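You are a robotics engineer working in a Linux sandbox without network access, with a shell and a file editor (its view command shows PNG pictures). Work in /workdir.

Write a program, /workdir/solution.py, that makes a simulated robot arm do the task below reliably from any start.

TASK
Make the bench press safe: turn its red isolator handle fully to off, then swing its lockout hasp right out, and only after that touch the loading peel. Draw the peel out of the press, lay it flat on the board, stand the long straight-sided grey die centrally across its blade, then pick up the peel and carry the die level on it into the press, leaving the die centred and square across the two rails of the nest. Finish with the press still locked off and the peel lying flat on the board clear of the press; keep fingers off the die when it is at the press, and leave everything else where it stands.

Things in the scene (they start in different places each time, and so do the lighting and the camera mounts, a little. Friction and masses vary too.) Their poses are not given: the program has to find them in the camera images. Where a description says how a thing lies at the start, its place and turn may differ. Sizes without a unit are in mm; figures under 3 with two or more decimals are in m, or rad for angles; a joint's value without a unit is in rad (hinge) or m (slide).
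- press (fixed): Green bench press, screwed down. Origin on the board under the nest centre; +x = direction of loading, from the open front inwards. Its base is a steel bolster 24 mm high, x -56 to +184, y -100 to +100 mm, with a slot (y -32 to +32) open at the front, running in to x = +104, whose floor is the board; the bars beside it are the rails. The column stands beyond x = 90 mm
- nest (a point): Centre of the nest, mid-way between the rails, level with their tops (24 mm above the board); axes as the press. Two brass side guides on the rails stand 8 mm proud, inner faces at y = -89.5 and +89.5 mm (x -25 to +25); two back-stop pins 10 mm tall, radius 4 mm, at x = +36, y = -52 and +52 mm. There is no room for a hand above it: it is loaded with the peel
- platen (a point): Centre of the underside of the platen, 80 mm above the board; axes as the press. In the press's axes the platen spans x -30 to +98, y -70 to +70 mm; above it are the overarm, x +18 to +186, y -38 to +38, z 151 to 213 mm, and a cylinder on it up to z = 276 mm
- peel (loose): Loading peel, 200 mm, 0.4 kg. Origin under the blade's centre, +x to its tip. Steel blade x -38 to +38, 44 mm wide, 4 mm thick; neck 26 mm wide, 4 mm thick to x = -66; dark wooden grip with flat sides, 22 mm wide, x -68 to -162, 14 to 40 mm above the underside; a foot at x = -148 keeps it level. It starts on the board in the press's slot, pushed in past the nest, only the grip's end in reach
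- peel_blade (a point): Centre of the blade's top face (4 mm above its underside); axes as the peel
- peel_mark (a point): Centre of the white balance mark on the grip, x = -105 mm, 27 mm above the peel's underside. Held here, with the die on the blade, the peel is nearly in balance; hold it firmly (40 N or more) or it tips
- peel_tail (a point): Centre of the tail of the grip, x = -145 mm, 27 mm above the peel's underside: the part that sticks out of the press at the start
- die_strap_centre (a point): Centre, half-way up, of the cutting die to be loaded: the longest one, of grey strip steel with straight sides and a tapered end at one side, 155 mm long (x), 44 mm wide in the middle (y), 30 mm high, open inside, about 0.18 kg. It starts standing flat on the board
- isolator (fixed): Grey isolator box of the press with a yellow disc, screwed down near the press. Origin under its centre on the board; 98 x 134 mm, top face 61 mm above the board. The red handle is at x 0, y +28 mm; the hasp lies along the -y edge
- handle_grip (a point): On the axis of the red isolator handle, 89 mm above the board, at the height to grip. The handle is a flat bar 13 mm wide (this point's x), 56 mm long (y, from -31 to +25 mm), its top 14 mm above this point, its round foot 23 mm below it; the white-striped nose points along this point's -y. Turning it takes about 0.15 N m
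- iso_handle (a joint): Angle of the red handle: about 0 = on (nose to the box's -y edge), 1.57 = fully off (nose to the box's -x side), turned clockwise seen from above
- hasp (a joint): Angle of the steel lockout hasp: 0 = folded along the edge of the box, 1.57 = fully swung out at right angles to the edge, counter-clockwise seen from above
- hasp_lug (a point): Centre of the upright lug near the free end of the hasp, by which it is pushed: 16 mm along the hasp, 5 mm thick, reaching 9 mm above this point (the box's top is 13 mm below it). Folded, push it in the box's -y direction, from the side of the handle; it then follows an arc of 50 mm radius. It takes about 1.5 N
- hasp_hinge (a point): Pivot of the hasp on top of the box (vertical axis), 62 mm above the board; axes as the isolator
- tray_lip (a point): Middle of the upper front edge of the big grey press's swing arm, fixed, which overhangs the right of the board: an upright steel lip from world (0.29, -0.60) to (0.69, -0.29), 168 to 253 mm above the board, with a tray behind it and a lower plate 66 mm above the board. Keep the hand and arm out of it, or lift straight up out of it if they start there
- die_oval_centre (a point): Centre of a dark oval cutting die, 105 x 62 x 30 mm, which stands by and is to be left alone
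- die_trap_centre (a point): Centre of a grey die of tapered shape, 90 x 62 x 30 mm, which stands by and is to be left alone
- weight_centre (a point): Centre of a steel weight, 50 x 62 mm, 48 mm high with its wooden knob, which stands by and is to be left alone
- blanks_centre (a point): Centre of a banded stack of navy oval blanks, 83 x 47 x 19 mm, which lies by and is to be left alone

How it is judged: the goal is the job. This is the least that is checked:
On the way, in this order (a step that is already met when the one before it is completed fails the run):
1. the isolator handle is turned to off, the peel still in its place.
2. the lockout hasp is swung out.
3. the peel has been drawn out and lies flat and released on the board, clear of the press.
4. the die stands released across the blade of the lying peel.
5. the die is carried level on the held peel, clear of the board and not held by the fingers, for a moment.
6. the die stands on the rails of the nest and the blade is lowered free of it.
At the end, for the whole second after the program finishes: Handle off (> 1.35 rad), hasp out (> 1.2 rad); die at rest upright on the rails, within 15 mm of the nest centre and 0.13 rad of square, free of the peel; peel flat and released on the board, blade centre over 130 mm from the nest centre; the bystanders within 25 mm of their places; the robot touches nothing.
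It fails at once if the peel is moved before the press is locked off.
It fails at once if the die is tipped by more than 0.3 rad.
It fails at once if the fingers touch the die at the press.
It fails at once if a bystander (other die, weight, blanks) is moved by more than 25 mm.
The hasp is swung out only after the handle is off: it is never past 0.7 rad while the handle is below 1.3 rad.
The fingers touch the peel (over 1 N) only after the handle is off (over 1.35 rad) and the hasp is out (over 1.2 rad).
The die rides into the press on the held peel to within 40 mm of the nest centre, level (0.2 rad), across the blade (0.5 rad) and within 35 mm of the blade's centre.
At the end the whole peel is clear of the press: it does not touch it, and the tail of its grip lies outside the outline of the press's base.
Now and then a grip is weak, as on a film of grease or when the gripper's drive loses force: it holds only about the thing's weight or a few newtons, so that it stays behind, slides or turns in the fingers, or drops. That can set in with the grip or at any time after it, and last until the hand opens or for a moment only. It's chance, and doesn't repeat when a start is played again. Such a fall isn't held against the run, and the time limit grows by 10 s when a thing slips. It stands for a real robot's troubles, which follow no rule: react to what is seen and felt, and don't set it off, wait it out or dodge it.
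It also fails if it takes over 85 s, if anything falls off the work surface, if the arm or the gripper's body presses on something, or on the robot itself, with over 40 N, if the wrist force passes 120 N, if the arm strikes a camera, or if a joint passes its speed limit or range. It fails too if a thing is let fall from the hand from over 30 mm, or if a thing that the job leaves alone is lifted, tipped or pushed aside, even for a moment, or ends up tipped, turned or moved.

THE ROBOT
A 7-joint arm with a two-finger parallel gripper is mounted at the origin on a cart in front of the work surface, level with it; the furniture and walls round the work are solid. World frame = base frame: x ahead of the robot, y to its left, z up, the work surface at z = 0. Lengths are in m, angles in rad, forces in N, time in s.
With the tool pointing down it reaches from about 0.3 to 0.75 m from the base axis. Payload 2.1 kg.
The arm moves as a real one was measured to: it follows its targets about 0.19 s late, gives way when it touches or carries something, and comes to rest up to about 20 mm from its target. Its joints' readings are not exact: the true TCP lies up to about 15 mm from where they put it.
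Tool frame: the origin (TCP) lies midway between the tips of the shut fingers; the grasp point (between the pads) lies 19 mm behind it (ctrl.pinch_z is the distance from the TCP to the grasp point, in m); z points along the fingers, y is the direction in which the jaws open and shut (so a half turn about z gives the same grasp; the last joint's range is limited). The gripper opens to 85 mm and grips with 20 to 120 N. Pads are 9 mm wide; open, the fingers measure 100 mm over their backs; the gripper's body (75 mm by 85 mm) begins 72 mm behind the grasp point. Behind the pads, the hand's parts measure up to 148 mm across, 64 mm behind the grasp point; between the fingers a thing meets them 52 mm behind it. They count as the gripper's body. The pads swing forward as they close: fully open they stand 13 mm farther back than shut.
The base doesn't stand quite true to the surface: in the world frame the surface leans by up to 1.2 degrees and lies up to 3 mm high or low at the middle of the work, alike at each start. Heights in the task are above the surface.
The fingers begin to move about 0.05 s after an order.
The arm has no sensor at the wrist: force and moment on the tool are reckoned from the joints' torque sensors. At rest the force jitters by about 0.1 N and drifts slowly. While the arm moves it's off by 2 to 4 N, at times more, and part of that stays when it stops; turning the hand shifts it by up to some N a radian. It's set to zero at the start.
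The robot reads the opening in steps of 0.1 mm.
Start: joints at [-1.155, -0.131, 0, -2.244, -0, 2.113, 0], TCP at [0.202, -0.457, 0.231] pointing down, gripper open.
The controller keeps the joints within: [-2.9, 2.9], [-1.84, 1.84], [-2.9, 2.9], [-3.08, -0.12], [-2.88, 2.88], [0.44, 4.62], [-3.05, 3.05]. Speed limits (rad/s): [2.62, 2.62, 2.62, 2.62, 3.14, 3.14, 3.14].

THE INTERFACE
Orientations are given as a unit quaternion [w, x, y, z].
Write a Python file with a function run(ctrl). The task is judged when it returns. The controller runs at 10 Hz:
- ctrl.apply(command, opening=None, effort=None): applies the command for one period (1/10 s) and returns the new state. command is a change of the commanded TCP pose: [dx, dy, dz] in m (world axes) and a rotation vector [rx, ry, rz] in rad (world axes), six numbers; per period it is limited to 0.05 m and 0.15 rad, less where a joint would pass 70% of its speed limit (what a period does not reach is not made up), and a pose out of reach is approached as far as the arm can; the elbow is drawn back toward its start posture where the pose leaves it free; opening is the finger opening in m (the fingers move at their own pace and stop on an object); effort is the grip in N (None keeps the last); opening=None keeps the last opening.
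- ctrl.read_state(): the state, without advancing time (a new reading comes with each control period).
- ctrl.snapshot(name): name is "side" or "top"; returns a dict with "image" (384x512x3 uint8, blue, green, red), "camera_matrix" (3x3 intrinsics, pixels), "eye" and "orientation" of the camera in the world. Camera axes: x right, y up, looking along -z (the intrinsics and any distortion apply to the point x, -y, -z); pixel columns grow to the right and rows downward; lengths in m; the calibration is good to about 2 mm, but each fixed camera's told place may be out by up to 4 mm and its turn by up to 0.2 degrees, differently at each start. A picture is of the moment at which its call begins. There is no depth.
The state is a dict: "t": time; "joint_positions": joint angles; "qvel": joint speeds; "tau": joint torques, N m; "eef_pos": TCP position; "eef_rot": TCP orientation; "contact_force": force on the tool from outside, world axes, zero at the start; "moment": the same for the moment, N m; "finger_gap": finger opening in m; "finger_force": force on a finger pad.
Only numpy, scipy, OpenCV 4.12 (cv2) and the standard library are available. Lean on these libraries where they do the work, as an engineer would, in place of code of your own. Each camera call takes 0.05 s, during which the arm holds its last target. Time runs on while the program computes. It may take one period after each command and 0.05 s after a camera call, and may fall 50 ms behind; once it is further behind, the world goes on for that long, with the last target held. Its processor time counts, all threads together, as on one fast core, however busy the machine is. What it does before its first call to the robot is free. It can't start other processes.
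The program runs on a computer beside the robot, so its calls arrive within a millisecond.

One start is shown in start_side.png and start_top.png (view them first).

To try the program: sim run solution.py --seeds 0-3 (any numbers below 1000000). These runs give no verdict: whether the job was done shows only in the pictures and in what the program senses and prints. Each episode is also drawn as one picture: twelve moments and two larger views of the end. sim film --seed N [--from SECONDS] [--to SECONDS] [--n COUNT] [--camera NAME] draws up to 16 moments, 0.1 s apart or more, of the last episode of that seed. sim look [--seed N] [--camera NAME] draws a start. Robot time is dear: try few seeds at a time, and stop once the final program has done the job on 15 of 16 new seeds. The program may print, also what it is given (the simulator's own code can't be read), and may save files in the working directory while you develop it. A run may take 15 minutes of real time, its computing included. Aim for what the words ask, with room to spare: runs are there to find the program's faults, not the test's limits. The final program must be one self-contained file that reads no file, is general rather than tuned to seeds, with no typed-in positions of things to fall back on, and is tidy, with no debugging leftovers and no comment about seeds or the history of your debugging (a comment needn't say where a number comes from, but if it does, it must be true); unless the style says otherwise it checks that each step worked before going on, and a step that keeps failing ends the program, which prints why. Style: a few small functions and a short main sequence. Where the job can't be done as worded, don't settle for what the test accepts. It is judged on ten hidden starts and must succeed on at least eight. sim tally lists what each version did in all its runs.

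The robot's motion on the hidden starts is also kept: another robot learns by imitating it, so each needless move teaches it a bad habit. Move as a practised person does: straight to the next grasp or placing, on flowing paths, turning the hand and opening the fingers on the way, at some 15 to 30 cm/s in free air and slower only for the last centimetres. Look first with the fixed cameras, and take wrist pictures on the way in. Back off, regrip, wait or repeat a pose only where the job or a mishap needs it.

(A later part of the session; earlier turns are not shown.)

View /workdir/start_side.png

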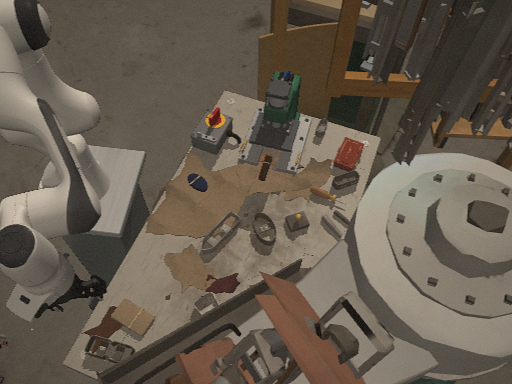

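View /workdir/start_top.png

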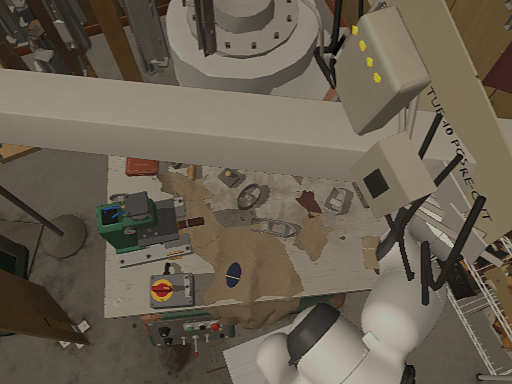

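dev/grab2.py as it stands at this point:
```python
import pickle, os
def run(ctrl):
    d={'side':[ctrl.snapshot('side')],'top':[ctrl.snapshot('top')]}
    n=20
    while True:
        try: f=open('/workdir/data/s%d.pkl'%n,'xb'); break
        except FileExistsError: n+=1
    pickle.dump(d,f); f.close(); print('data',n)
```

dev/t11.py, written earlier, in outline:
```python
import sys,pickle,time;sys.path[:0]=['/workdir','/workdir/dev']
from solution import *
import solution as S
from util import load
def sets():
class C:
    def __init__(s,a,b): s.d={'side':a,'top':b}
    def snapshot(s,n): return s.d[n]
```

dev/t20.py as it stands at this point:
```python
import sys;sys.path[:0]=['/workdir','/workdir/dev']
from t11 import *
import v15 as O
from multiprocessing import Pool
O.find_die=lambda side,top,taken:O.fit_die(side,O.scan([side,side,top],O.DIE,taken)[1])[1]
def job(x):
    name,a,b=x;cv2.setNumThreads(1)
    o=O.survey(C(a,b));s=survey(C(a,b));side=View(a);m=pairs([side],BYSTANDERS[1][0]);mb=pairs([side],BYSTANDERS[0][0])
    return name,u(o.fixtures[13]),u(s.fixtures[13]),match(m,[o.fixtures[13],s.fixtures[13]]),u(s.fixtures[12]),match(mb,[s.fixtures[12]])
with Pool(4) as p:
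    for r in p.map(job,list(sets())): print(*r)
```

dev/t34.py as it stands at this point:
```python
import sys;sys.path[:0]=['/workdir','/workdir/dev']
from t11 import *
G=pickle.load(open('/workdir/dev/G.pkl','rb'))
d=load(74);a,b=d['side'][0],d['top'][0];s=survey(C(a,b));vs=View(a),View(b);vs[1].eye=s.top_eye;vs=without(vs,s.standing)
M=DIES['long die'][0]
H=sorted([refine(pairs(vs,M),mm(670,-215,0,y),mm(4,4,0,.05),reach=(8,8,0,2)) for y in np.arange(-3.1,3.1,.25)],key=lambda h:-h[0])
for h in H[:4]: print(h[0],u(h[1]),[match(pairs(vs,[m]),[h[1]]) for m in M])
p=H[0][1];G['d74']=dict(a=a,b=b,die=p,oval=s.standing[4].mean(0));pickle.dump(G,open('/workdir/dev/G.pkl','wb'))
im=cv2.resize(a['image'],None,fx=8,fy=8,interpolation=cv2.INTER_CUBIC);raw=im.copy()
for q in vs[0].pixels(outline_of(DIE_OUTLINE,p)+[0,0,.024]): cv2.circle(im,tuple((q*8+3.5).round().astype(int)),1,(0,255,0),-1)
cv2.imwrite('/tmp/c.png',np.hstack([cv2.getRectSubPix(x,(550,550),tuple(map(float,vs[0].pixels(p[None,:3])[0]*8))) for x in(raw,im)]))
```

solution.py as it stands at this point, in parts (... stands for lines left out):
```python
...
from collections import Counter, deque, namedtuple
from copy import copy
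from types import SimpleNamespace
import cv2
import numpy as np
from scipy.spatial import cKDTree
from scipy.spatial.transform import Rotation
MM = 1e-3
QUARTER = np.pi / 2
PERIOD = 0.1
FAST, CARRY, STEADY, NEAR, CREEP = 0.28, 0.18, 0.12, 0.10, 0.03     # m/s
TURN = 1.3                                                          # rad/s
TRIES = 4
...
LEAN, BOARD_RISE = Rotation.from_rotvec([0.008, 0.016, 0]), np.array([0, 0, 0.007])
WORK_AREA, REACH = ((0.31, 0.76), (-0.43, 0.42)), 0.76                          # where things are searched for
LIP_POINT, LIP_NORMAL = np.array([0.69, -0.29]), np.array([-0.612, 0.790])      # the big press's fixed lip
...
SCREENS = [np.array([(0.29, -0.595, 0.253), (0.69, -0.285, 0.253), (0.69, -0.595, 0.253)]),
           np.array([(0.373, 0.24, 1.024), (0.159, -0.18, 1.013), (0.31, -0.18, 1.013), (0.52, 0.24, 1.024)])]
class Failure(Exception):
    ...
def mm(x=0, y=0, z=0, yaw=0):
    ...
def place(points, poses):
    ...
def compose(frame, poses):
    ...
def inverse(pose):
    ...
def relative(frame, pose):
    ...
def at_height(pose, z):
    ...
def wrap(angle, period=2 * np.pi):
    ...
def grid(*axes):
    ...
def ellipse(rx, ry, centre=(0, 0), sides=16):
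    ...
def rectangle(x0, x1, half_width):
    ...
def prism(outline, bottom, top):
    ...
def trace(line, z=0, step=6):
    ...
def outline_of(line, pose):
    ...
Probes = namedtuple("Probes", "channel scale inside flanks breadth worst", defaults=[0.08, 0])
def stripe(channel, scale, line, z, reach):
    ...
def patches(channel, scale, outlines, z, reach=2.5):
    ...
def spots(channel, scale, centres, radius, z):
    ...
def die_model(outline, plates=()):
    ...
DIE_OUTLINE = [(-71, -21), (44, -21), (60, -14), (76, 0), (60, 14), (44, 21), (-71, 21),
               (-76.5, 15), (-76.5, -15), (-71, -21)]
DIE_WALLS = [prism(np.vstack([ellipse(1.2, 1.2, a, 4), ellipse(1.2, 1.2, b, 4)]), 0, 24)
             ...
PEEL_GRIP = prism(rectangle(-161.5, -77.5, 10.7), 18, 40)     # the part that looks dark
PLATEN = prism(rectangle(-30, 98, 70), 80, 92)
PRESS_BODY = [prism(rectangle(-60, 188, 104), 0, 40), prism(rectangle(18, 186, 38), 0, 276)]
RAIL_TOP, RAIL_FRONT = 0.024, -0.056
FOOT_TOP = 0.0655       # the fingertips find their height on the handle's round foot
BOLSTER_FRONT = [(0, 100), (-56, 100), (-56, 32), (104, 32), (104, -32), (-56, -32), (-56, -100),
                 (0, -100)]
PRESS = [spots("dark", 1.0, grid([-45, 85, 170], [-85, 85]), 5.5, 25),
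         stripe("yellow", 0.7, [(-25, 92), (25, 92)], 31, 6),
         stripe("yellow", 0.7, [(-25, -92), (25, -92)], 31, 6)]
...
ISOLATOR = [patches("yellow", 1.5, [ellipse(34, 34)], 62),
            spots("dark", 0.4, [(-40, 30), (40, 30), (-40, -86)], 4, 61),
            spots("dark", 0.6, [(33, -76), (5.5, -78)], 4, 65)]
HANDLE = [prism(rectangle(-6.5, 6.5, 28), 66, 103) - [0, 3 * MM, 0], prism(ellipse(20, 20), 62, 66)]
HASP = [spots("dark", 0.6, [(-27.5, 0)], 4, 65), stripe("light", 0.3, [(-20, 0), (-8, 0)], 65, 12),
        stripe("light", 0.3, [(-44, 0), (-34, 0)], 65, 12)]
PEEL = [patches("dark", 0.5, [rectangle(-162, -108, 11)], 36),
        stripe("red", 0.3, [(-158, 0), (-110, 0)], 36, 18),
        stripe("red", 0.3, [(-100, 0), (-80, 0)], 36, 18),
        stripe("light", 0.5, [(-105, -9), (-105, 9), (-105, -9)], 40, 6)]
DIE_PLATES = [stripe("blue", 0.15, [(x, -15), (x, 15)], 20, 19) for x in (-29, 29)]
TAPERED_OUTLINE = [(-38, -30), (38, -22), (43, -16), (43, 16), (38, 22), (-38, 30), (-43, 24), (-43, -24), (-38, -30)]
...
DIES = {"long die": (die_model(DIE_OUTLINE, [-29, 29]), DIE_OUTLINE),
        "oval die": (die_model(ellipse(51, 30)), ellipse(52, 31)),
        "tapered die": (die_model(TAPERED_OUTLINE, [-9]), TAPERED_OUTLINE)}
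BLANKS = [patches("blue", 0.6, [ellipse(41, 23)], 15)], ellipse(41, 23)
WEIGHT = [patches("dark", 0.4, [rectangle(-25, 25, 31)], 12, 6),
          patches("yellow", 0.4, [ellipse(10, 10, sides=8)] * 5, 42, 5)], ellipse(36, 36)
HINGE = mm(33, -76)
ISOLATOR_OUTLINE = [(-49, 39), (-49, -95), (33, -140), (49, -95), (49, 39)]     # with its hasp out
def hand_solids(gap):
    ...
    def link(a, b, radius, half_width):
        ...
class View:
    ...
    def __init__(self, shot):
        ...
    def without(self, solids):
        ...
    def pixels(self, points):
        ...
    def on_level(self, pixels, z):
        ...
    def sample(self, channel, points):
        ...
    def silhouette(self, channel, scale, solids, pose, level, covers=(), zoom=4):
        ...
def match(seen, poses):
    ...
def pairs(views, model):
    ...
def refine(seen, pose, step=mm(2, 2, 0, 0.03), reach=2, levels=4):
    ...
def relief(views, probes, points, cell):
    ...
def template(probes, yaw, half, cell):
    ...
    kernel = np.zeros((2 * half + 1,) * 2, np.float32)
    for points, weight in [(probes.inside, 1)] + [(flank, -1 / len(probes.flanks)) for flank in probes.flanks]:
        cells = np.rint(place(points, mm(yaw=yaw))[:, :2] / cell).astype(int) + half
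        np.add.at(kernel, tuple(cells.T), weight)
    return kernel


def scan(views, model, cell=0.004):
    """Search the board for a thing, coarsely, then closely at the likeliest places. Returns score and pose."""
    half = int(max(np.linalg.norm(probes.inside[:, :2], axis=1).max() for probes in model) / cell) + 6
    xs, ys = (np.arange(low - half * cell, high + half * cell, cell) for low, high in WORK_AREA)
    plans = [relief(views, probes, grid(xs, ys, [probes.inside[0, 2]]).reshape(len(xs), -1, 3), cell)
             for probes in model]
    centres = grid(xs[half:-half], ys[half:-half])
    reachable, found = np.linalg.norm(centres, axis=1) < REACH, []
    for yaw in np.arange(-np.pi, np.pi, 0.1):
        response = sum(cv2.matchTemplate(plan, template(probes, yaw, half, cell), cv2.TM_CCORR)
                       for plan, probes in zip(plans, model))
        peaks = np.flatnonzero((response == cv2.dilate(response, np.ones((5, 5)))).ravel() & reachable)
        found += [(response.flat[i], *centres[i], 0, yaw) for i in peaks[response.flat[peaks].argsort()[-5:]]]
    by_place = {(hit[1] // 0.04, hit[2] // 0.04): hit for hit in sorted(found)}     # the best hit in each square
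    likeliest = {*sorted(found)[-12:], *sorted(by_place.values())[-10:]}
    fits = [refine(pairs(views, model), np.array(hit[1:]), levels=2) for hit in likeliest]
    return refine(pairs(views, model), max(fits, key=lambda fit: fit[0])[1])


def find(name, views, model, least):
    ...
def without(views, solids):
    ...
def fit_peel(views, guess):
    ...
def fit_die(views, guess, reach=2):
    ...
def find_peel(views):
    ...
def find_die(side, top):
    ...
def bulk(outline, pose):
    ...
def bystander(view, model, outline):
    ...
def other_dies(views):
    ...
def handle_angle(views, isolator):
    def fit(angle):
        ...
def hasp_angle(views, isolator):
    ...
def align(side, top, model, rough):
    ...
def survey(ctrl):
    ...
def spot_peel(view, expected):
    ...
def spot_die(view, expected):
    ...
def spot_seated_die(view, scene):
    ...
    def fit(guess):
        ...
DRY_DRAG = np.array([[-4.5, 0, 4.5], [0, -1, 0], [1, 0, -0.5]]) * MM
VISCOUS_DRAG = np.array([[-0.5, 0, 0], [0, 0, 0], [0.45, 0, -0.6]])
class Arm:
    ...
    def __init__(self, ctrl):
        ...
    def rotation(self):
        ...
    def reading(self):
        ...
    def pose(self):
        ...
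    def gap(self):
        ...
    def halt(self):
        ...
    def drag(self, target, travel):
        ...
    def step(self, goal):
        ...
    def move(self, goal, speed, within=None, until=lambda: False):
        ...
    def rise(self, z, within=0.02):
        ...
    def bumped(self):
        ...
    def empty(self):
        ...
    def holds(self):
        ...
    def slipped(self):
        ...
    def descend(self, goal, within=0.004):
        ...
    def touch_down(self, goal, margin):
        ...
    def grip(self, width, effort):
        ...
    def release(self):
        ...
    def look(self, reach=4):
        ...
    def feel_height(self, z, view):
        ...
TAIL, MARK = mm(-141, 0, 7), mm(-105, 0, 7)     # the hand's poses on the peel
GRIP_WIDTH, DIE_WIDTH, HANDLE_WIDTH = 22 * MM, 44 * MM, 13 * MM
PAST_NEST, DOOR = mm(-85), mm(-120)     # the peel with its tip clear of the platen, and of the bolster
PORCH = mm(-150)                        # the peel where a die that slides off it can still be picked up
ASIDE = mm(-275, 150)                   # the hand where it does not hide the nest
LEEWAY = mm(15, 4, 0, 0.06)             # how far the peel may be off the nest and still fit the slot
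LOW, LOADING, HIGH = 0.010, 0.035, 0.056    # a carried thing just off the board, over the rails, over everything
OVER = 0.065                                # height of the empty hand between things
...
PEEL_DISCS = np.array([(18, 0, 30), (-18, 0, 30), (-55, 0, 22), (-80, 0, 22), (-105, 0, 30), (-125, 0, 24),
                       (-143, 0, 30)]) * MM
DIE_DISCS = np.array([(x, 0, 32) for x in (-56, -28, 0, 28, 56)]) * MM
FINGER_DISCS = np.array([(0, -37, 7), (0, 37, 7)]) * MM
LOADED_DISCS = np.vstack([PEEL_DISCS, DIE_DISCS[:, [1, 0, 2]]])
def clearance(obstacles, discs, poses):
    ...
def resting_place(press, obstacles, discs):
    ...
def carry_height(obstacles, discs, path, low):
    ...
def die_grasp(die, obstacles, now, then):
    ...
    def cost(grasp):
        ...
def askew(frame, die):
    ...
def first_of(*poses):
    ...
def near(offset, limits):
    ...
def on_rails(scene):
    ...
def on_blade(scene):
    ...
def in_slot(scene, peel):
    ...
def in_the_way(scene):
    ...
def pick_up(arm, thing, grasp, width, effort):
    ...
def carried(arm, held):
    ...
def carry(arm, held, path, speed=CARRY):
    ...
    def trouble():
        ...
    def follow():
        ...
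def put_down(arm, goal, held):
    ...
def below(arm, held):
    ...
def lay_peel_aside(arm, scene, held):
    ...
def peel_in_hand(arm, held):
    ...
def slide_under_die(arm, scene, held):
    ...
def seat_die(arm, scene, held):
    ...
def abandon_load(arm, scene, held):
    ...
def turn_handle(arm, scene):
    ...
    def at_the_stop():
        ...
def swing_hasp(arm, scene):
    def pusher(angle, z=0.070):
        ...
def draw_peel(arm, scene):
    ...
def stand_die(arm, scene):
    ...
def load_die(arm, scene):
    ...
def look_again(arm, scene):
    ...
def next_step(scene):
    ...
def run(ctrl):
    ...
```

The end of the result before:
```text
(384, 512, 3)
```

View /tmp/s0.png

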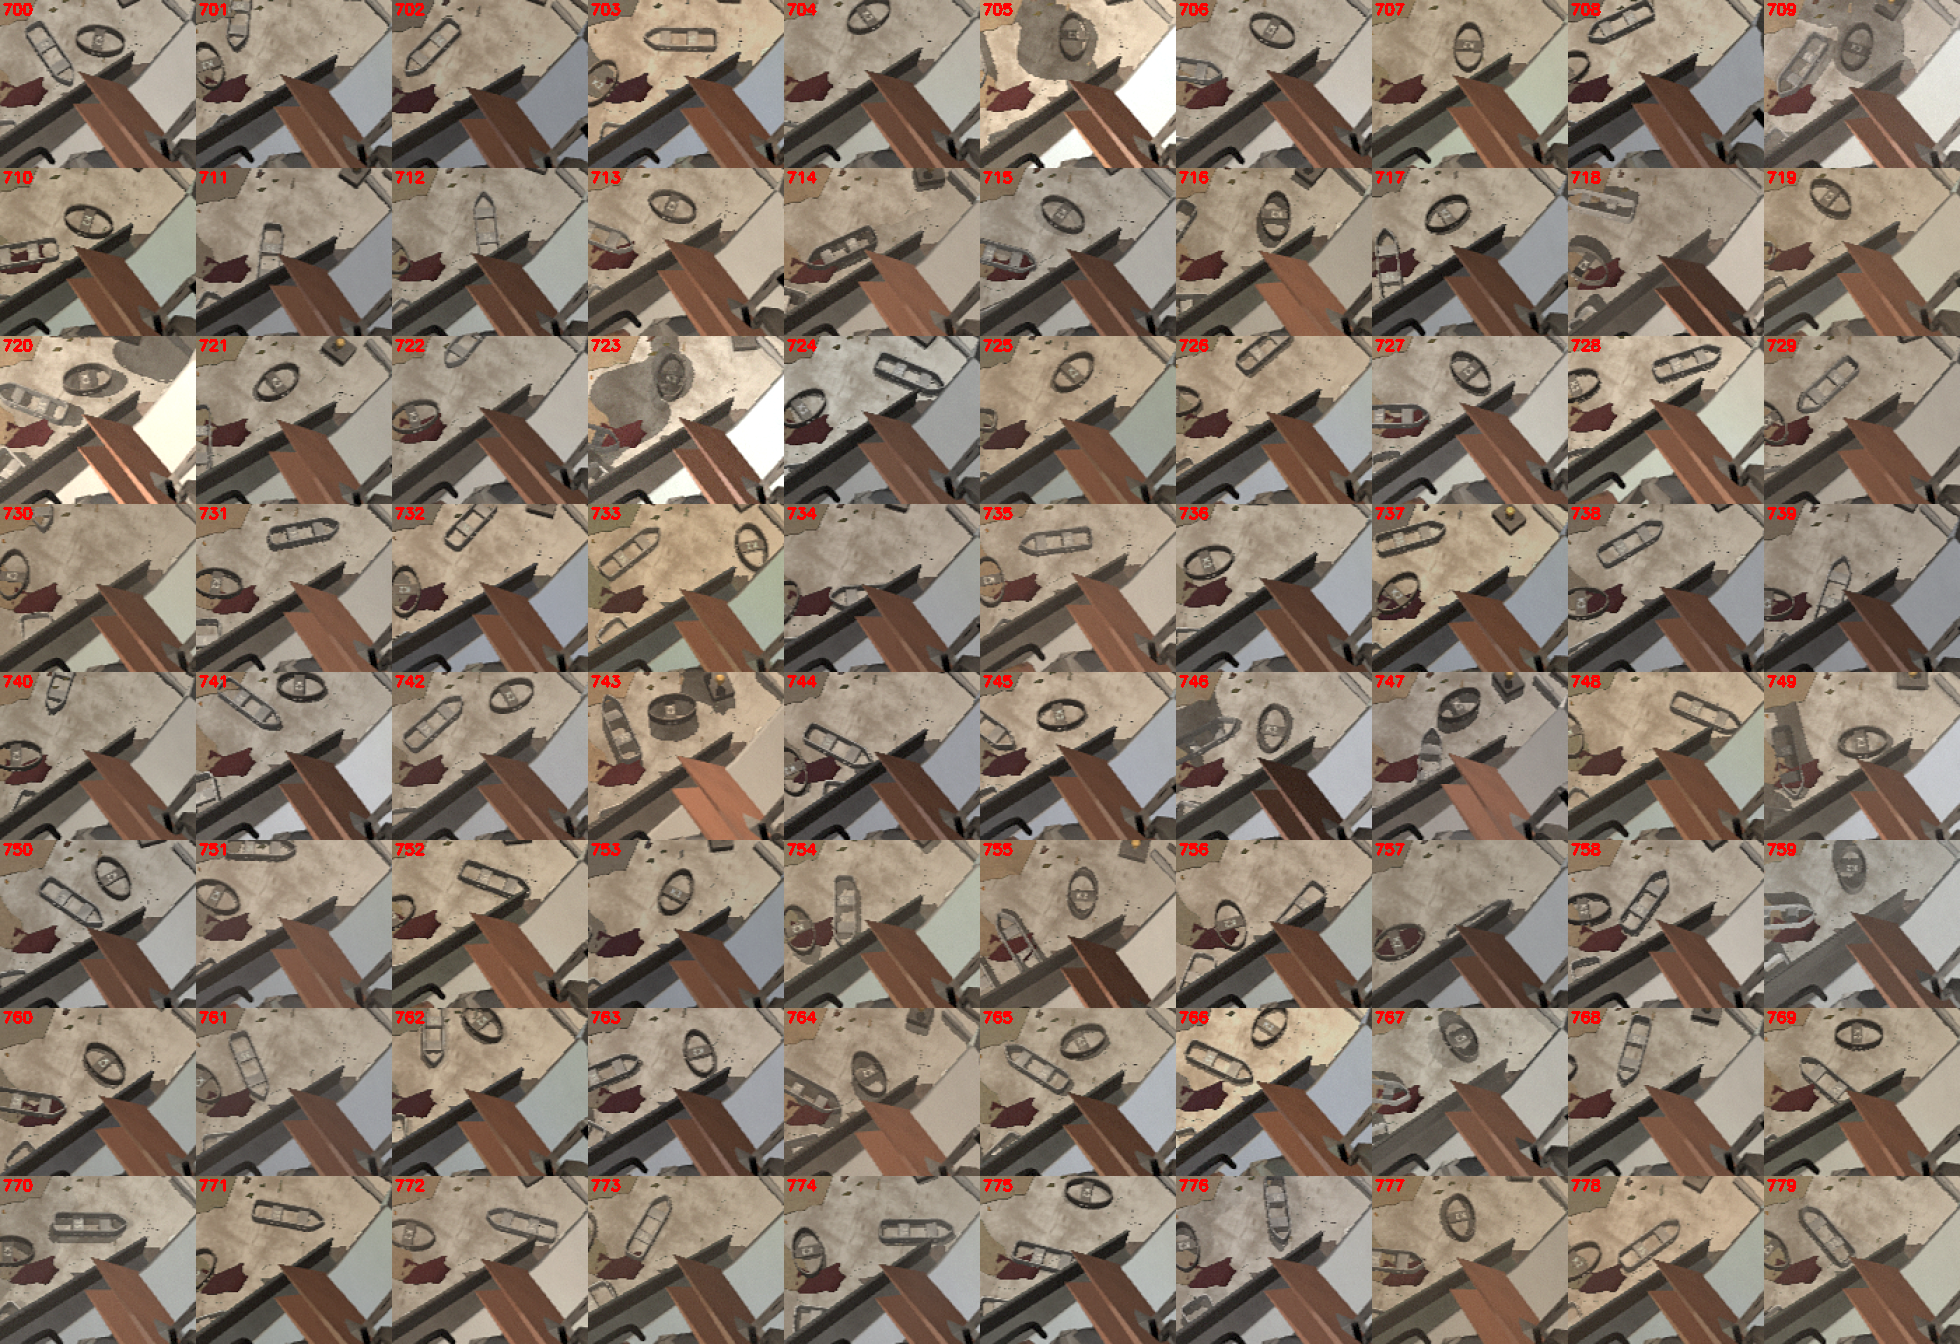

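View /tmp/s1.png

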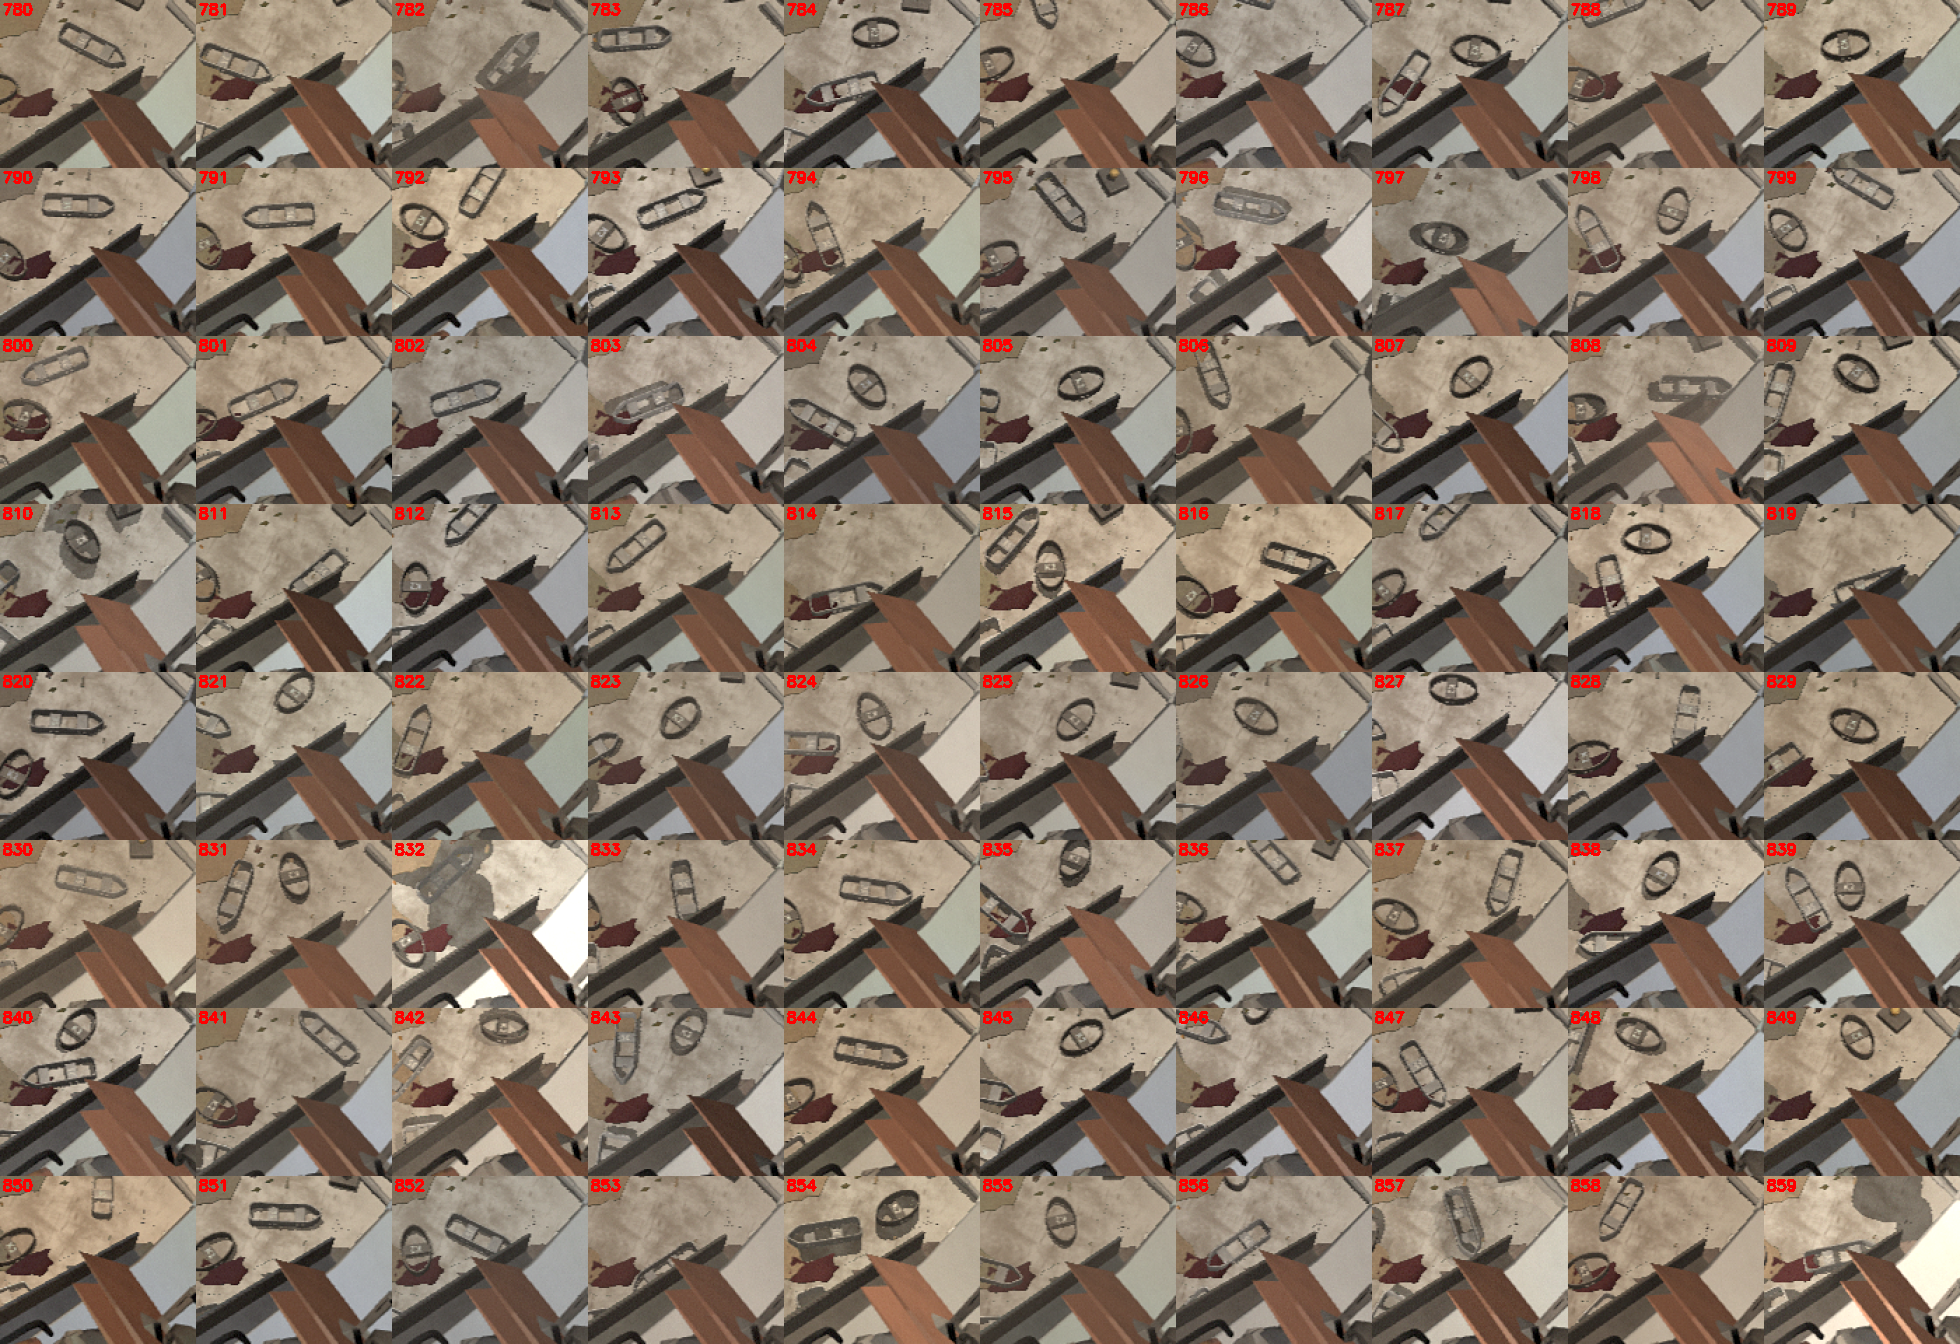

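```bash
cd /workdir && sim run dev/grab2.py --seeds 711,712,734,739,747,756,757,782,803,811,814,819,832,838,853,859 | egrep 'seed|data' | paste - - ; cat > dev/t35.py <<'E'
import sys;sys.path[:0]=['/workdir','/workdir/dev']
from t11 import *
from multiprocessing import Pool
def job(i):
    cv2.setNumThreads(1);log=[]
    def find(name,views,model,least):
        s,p=scan(views,model);log.append(s);return p
    S.find=find
    d=load(i);a,b=d['side'][0],d['top'][0]
    s=survey(C(a,b));side,top=View(a),View(b);top.eye=s.top_eye;o=[]
    for v,sh in (side,a),(top,b):
        im=cv2.resize(sh['image'],None,fx=3,fy=3,interpolation=cv2.INTER_CUBIC);im=cv2.convertScaleAbs(im,alpha=110/np.median(im))
        for p in v.pixels(outline_of(DIE_OUTLINE,s.die)+[0,0,.024]): cv2.circle(im,tuple((p*3+1).round().astype(int)),1,(0,255,0),-1)
        o.append(cv2.getRectSubPix(im,(320,260),tuple(map(float,v.pixels(np.array([[.6,-.22,0]]))[0]*3))))
    im=np.hstack(o);cv2.putText(im,'%d %.2f %s'%(i,log[-1],u(s.die)),(5,20),0,.6,(0,0,255),2);return im
with Pool(4) as p: ims=p.map(job,list(map(int,sys.argv[1:])))
ims+=[ims[0]*0]*(-len(ims)%3)
cv2.imwrite('/tmp/c.png',np.vstack([np.hstack(ims[j:j+3]) for j in range(0,len(ims),3)]))
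E
OMP_NUM_THREADS=1 python3 dev/t35.py $(seq 74 90)
```

View /tmp/c.png

```text
seed 711: ran (1.4 s)	    data 75
seed 712: ran (1.4 s)	    data 76
seed 734: ran (1.4 s)	    data 78
seed 739: ran (1.4 s)	    data 77
seed 747: ran (1.4 s)	    data 80
seed 756: ran (1.4 s)	    data 79
seed 757: ran (1.4 s)	    data 81
seed 782: ran (1.4 s)	    data 82
seed 803: ran (1.4 s)	    data 83
seed 811: ran (1.4 s)	    data 84
seed 814: ran (1.4 s)	    data 85
seed 819: ran (1.4 s)	    data 86
seed 832: ran (1.4 s)	    data 89
seed 838: ran (1.4 s)	    data 90
seed 853: ran (1.4 s)	    data 88
seed 859: ran (1.4 s)	    data 87
```

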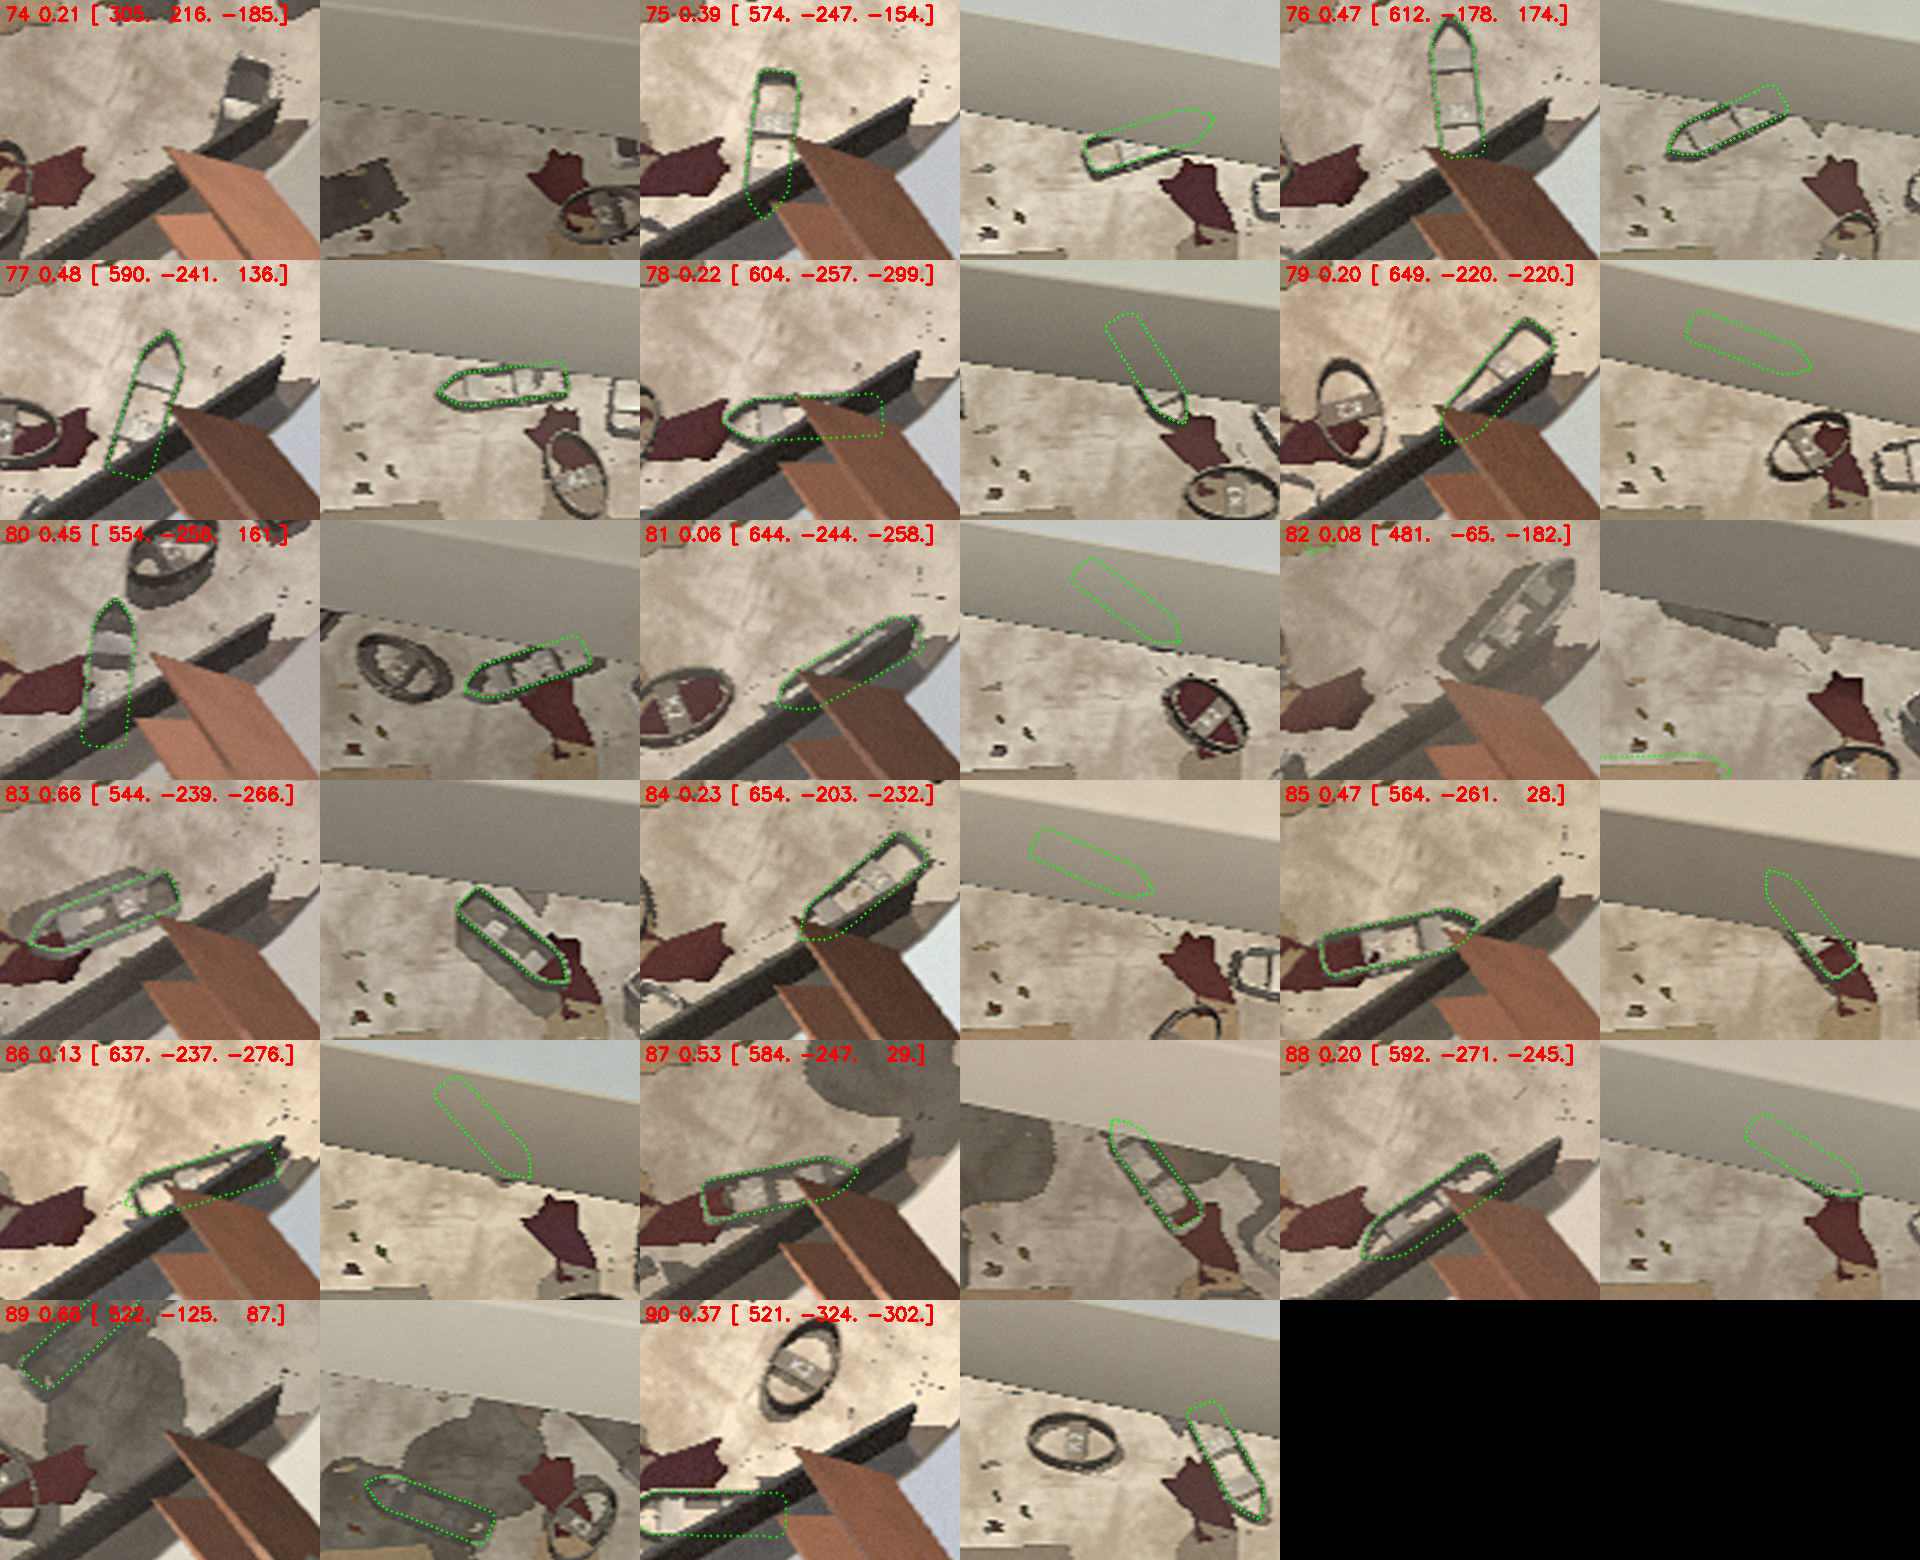

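```bash
cd /workdir && cat > dev/t36.py <<'E'
import sys;sys.path[:0]=['/workdir','/workdir/dev']
from t11 import *
from multiprocessing import Pool
from scipy.optimize import least_squares
G=pickle.load(open('/workdir/dev/G.pkl','rb'))
S.find=lambda name,views,model,least:scan(views,model)[1]
def job(k):
    cv2.setNumThreads(1)
    g=G.get(k) or (lambda d:dict(a=d['side'][0],b=d['top'][0]))(load(int(k[1:])))
    s=survey(C(g['a'],g['b']));g.update(eye=s.top_eye,standing=s.standing,press=s.press,iso=s.isolator)
    if k=='d82':
        vs=[View(g['a'])];M=DIES['long die'][0]
        H=sorted([refine(pairs(vs,M),mm(640,-180,0,y),mm(4,4,0,.05),reach=(8,8,0,2)) for y in np.arange(-3.1,3.1,.25)],key=lambda h:-h[0])
        for h in H[:3]: print(h[0],u(h[1]),[match(pairs(vs,[m]),[h[1]]) for m in M])
        print([(o.mean(0)[:2]*1e3).round() for o in s.standing]);g['die']=H[0][1]
    g.setdefault('die',s.die);return k,g
with Pool(4) as p: G=dict(p.map(job,list(G)+['d%d'%i for i in range(75,91)]))
pickle.dump(G,open('/workdir/dev/G2.pkl','wb'))
# tip of the sheet on the tray
L=[]
for k,g in G.items():
    v=View(g['a']);im=np.log(g['a']['image'].astype(np.float32)+10);m=np.uint8((im[...,2]-im[...,1]>.33)&(im[...,1]-im[...,0]>.1))
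    n,lab=cv2.connectedComponents(m);c=v.pixels(np.array([[.66,-.38,.25]]))[0].astype(int);l=lab[c[1],c[0]]
    if l:
        P=np.argwhere(lab==l)[:,::-1];L.append((v,P[(P@[.75,.66]).argmin()]))
r=least_squares(lambda p:np.concatenate([v.pixels(p[None])[0].astype(float)-q for v,q in L]),[.6,-.35,.27],loss='cauchy',diff_step=1e-3)
np.set_printoptions(precision=4);print(r.x,len(L),np.percentile(abs(r.fun),[50,80]))
v,g=View(G['d72']['a']),G['d72'];c=(v.pixels(np.array([[.55,-.17,0]]))[0]*4).astype(int)
print(v.on_level((np.array([(461,356),(598,387),(523,448.)])-[400,260]+c-1.5)/4,r.x[2]))
E
OMP_NUM_THREADS=1 python3 dev/t36.py
```

```text
0.3244945077566964 [ 681. -184.  100.] [array([0.33]), array([0.31]), array([0.36]), array([0.38])]
0.23600804719618085 [ 678. -188. -223.] [array([0.22]), array([0.21]), array([0.55]), array([0.41])]
0.18554852221718973 [ 654. -225. -212.] [array([0.17]), array([0.19]), array([0.32]), array([0.])]
[array([398., 201.]), array([617., 251.]), array([601., 296.]), array([426.,  55.]), array([ 422., -266.]), array([ 470., -389.]), array([736., -24.])]
[ 0.6064 -0.4118  0.4482] 37 [ 2.5242 19.492 ]
[[ 0.6004 -0.4124  0.4482]
 [ 0.6648 -0.4238  0.4482]
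 [ 0.631  -0.4549  0.4482]]
```

```bash
cd /workdir && cp solution.py dev/v19.py && python3 - <<'E'
s=open('solution.py').read()
def rep(a,b):
    global s
    assert s.count(a)==1,a
    s=s.replace(a,b)
def cut(a,b,new):
    global s
    i=s.index(a);j=s.index(b,i);s=s[:i]+new+s[j:]
rep('def scan(views, model, cell=0.004):','def scan(views, model, zone=lambda centres: True, cell=0.004):')
rep('''    centres = grid(xs[half:-half], ys[half:-half])
    reachable, found = np.linalg.norm(centres, axis=1) < REACH, []
''','''    centres = grid(xs[half:-half], ys[half:-half], [0])
    possible, found = (np.linalg.norm(centres, axis=1) < REACH) & zone(centres), []
''')
rep('.ravel() & reachable)','.ravel() & possible)')
rep('*centres[i], 0, yaw)','*centres[i], yaw)')
open('solution.py','w').write(s)
E
cat > dev/t37.py <<'E'
import sys;sys.path[:0]=['/workdir','/workdir/dev']
from t11 import *
from multiprocessing import Pool
G=pickle.load(open('/workdir/dev/G2.pkl','rb'))
SHEET=np.array([(.598,-.408,.448),(.668,-.420,.448),(.631,-.458,.448)])
D=DIES['long die'][0];E=lambda s,r:[patches('steel',s,[DIE_OUTLINE],15,r)._replace(worst=-1,breadth=.06)]
def E2(s):
    p,n=trace(DIE_OUTLINE,15);return [Probes('steel',s,p,[p+.009*n],.06,-1)]
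MS={'D':(D,0),'Dsheet':(D,1),'E2':(D+E2(.2),1),'E2.4':(D+E2(.4),1)}
def job(k):
    cv2.setNumThreads(1);g=G[k];side,top=View(g['a']),View(g['b']);top.eye=g['eye']
    zone=lambda c:np.isnan(top.sample('light',(c+[.04,0,0])[None])).ravel()
    st=g['standing'];st=st[:-1];o=[]
    s1,p1=scan(without([side,top],st),D);ok=lambda p:np.linalg.norm((p-g['die'])[:2])<.013
    for m,sh in MS.values():
        vs=without([side.without([SHEET]*sh),top],st)
        sc,p=scan(vs,m,zone) if s1<.3 else (np.nan,p1)
        o.append((sc,ok(p),scan(without(vs,[bulk(np.multiply(DIE_OUTLINE,1.2),g['die'])]),m,zone)))
    return k,s1,ok(p1),o
with Pool(4) as p: R=p.map(job,list(G),1)
print(list(MS))
for k,s1,ok,o in R:
    if s1<.33 or not ok: print(k,'%.2f'%s1,ok,' | '.join('%.2f %s ph %.2f'%(a,'ok ' if b else 'BAD',c[0]) for a,b,c in o))
for i,n in enumerate(MS):
    P=sorted([r[3][i][2] for r in R],key=lambda h:-h[0]);print(n,np.percentile([p[0] for p in P],[50,75,90,100]),[(round(float(a),2),u(b)) for a,b in P[:6]])
ims=[]
for k in ['d%d'%i for i in range(74,86)]:
    v=View(G[k]['a']);im=cv2.resize(G[k]['a']['image'],None,fx=4,fy=4);cv2.polylines(im,[np.int32(v.pixels(SHEET)*4+1.5)],True,(0,255,0));ims.append(cv2.getRectSubPix(im,(260,200),tuple(map(float,v.pixels(SHEET).mean(0)*4))))
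cv2.imwrite('/tmp/c.png',np.vstack([np.hstack(ims[:6]),np.hstack(ims[6:])]))
E
time OMP_NUM_THREADS=1 python3 dev/t37.py
```

View /tmp/c.png

```text
multiprocessing.pool.RemoteTraceback: 
"""
Traceback (most recent call last):
  File "/workdir/dev/t37.py", line 18, in job
    o.append((sc,ok(p),scan(without(vs,[bulk(np.multiply(DIE_OUTLINE,1.2),g['die'])]),m,zone)))
                       ~~~~^^^^^^^^^^^^^^^^^^^^^^^^^^^^^^^^^^^^^^^^^^^^^^^^^^^^^^^^^^^^^^^^^^
  File "/workdir/solution.py", line 321, in scan
    return refine(pairs(views, model), max(fits, key=lambda fit: fit[0])[1])
                                       ~~~^^^^^^^^^^^^^^^^^^^^^^^^^^^^^^
ValueError: max() iterable argument is empty
"""

The above exception was the direct cause of the following exception:

Traceback (most recent call last):
  File "/workdir/dev/t37.py", line 20, in <module>
    with Pool(4) as p: R=p.map(job,list(G),1)
                         ~~~~~^^^^^^^^^^^^^^^
ValueError: max() iterable argument is empty

real	0m44.540s
user	2m50.177s
sys	0m1.994s
```

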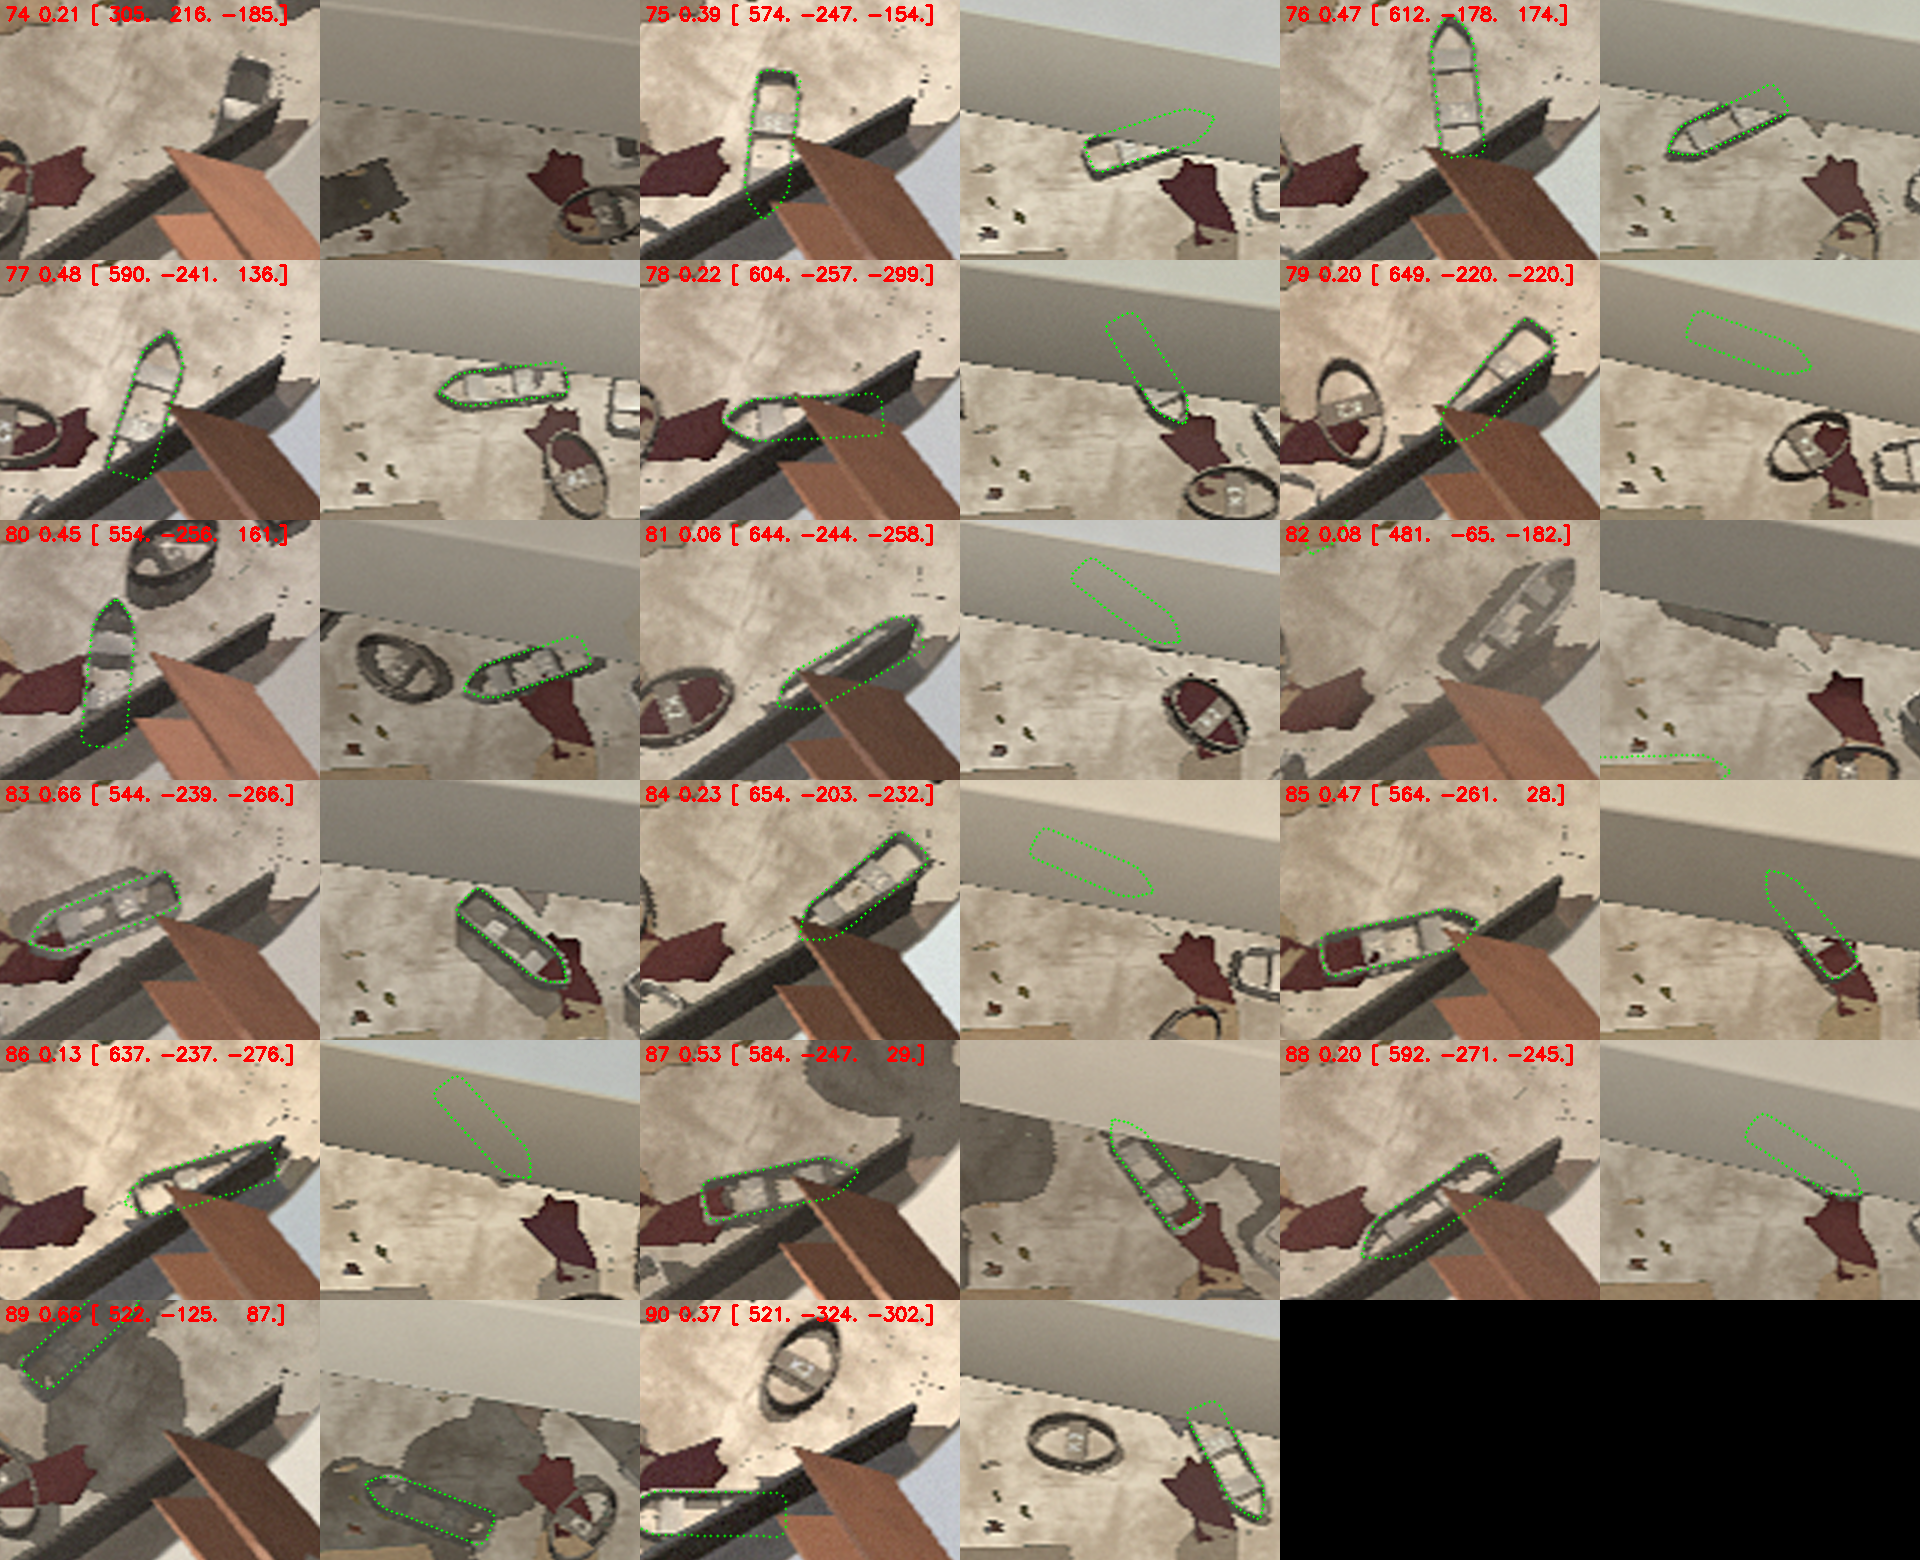

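```bash
cd /workdir && python3 - <<'E'
s=open('solution.py').read()
a='''    return refine(pairs(views, model), max(fits, key=lambda fit: fit[0])[1])
'''
b='''    return refine(pairs(views, model), max(fits, key=lambda fit: fit[0])[1]) if fits else (0, mm())
'''
assert a in s
open('solution.py','w').write(s.replace(a,b))
E
time OMP_NUM_THREADS=1 python3 dev/t37.py && cp /tmp/c.png /tmp/e.png
```

View /tmp/e.png

```text
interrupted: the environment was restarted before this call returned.
```

```text
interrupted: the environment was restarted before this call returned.
```

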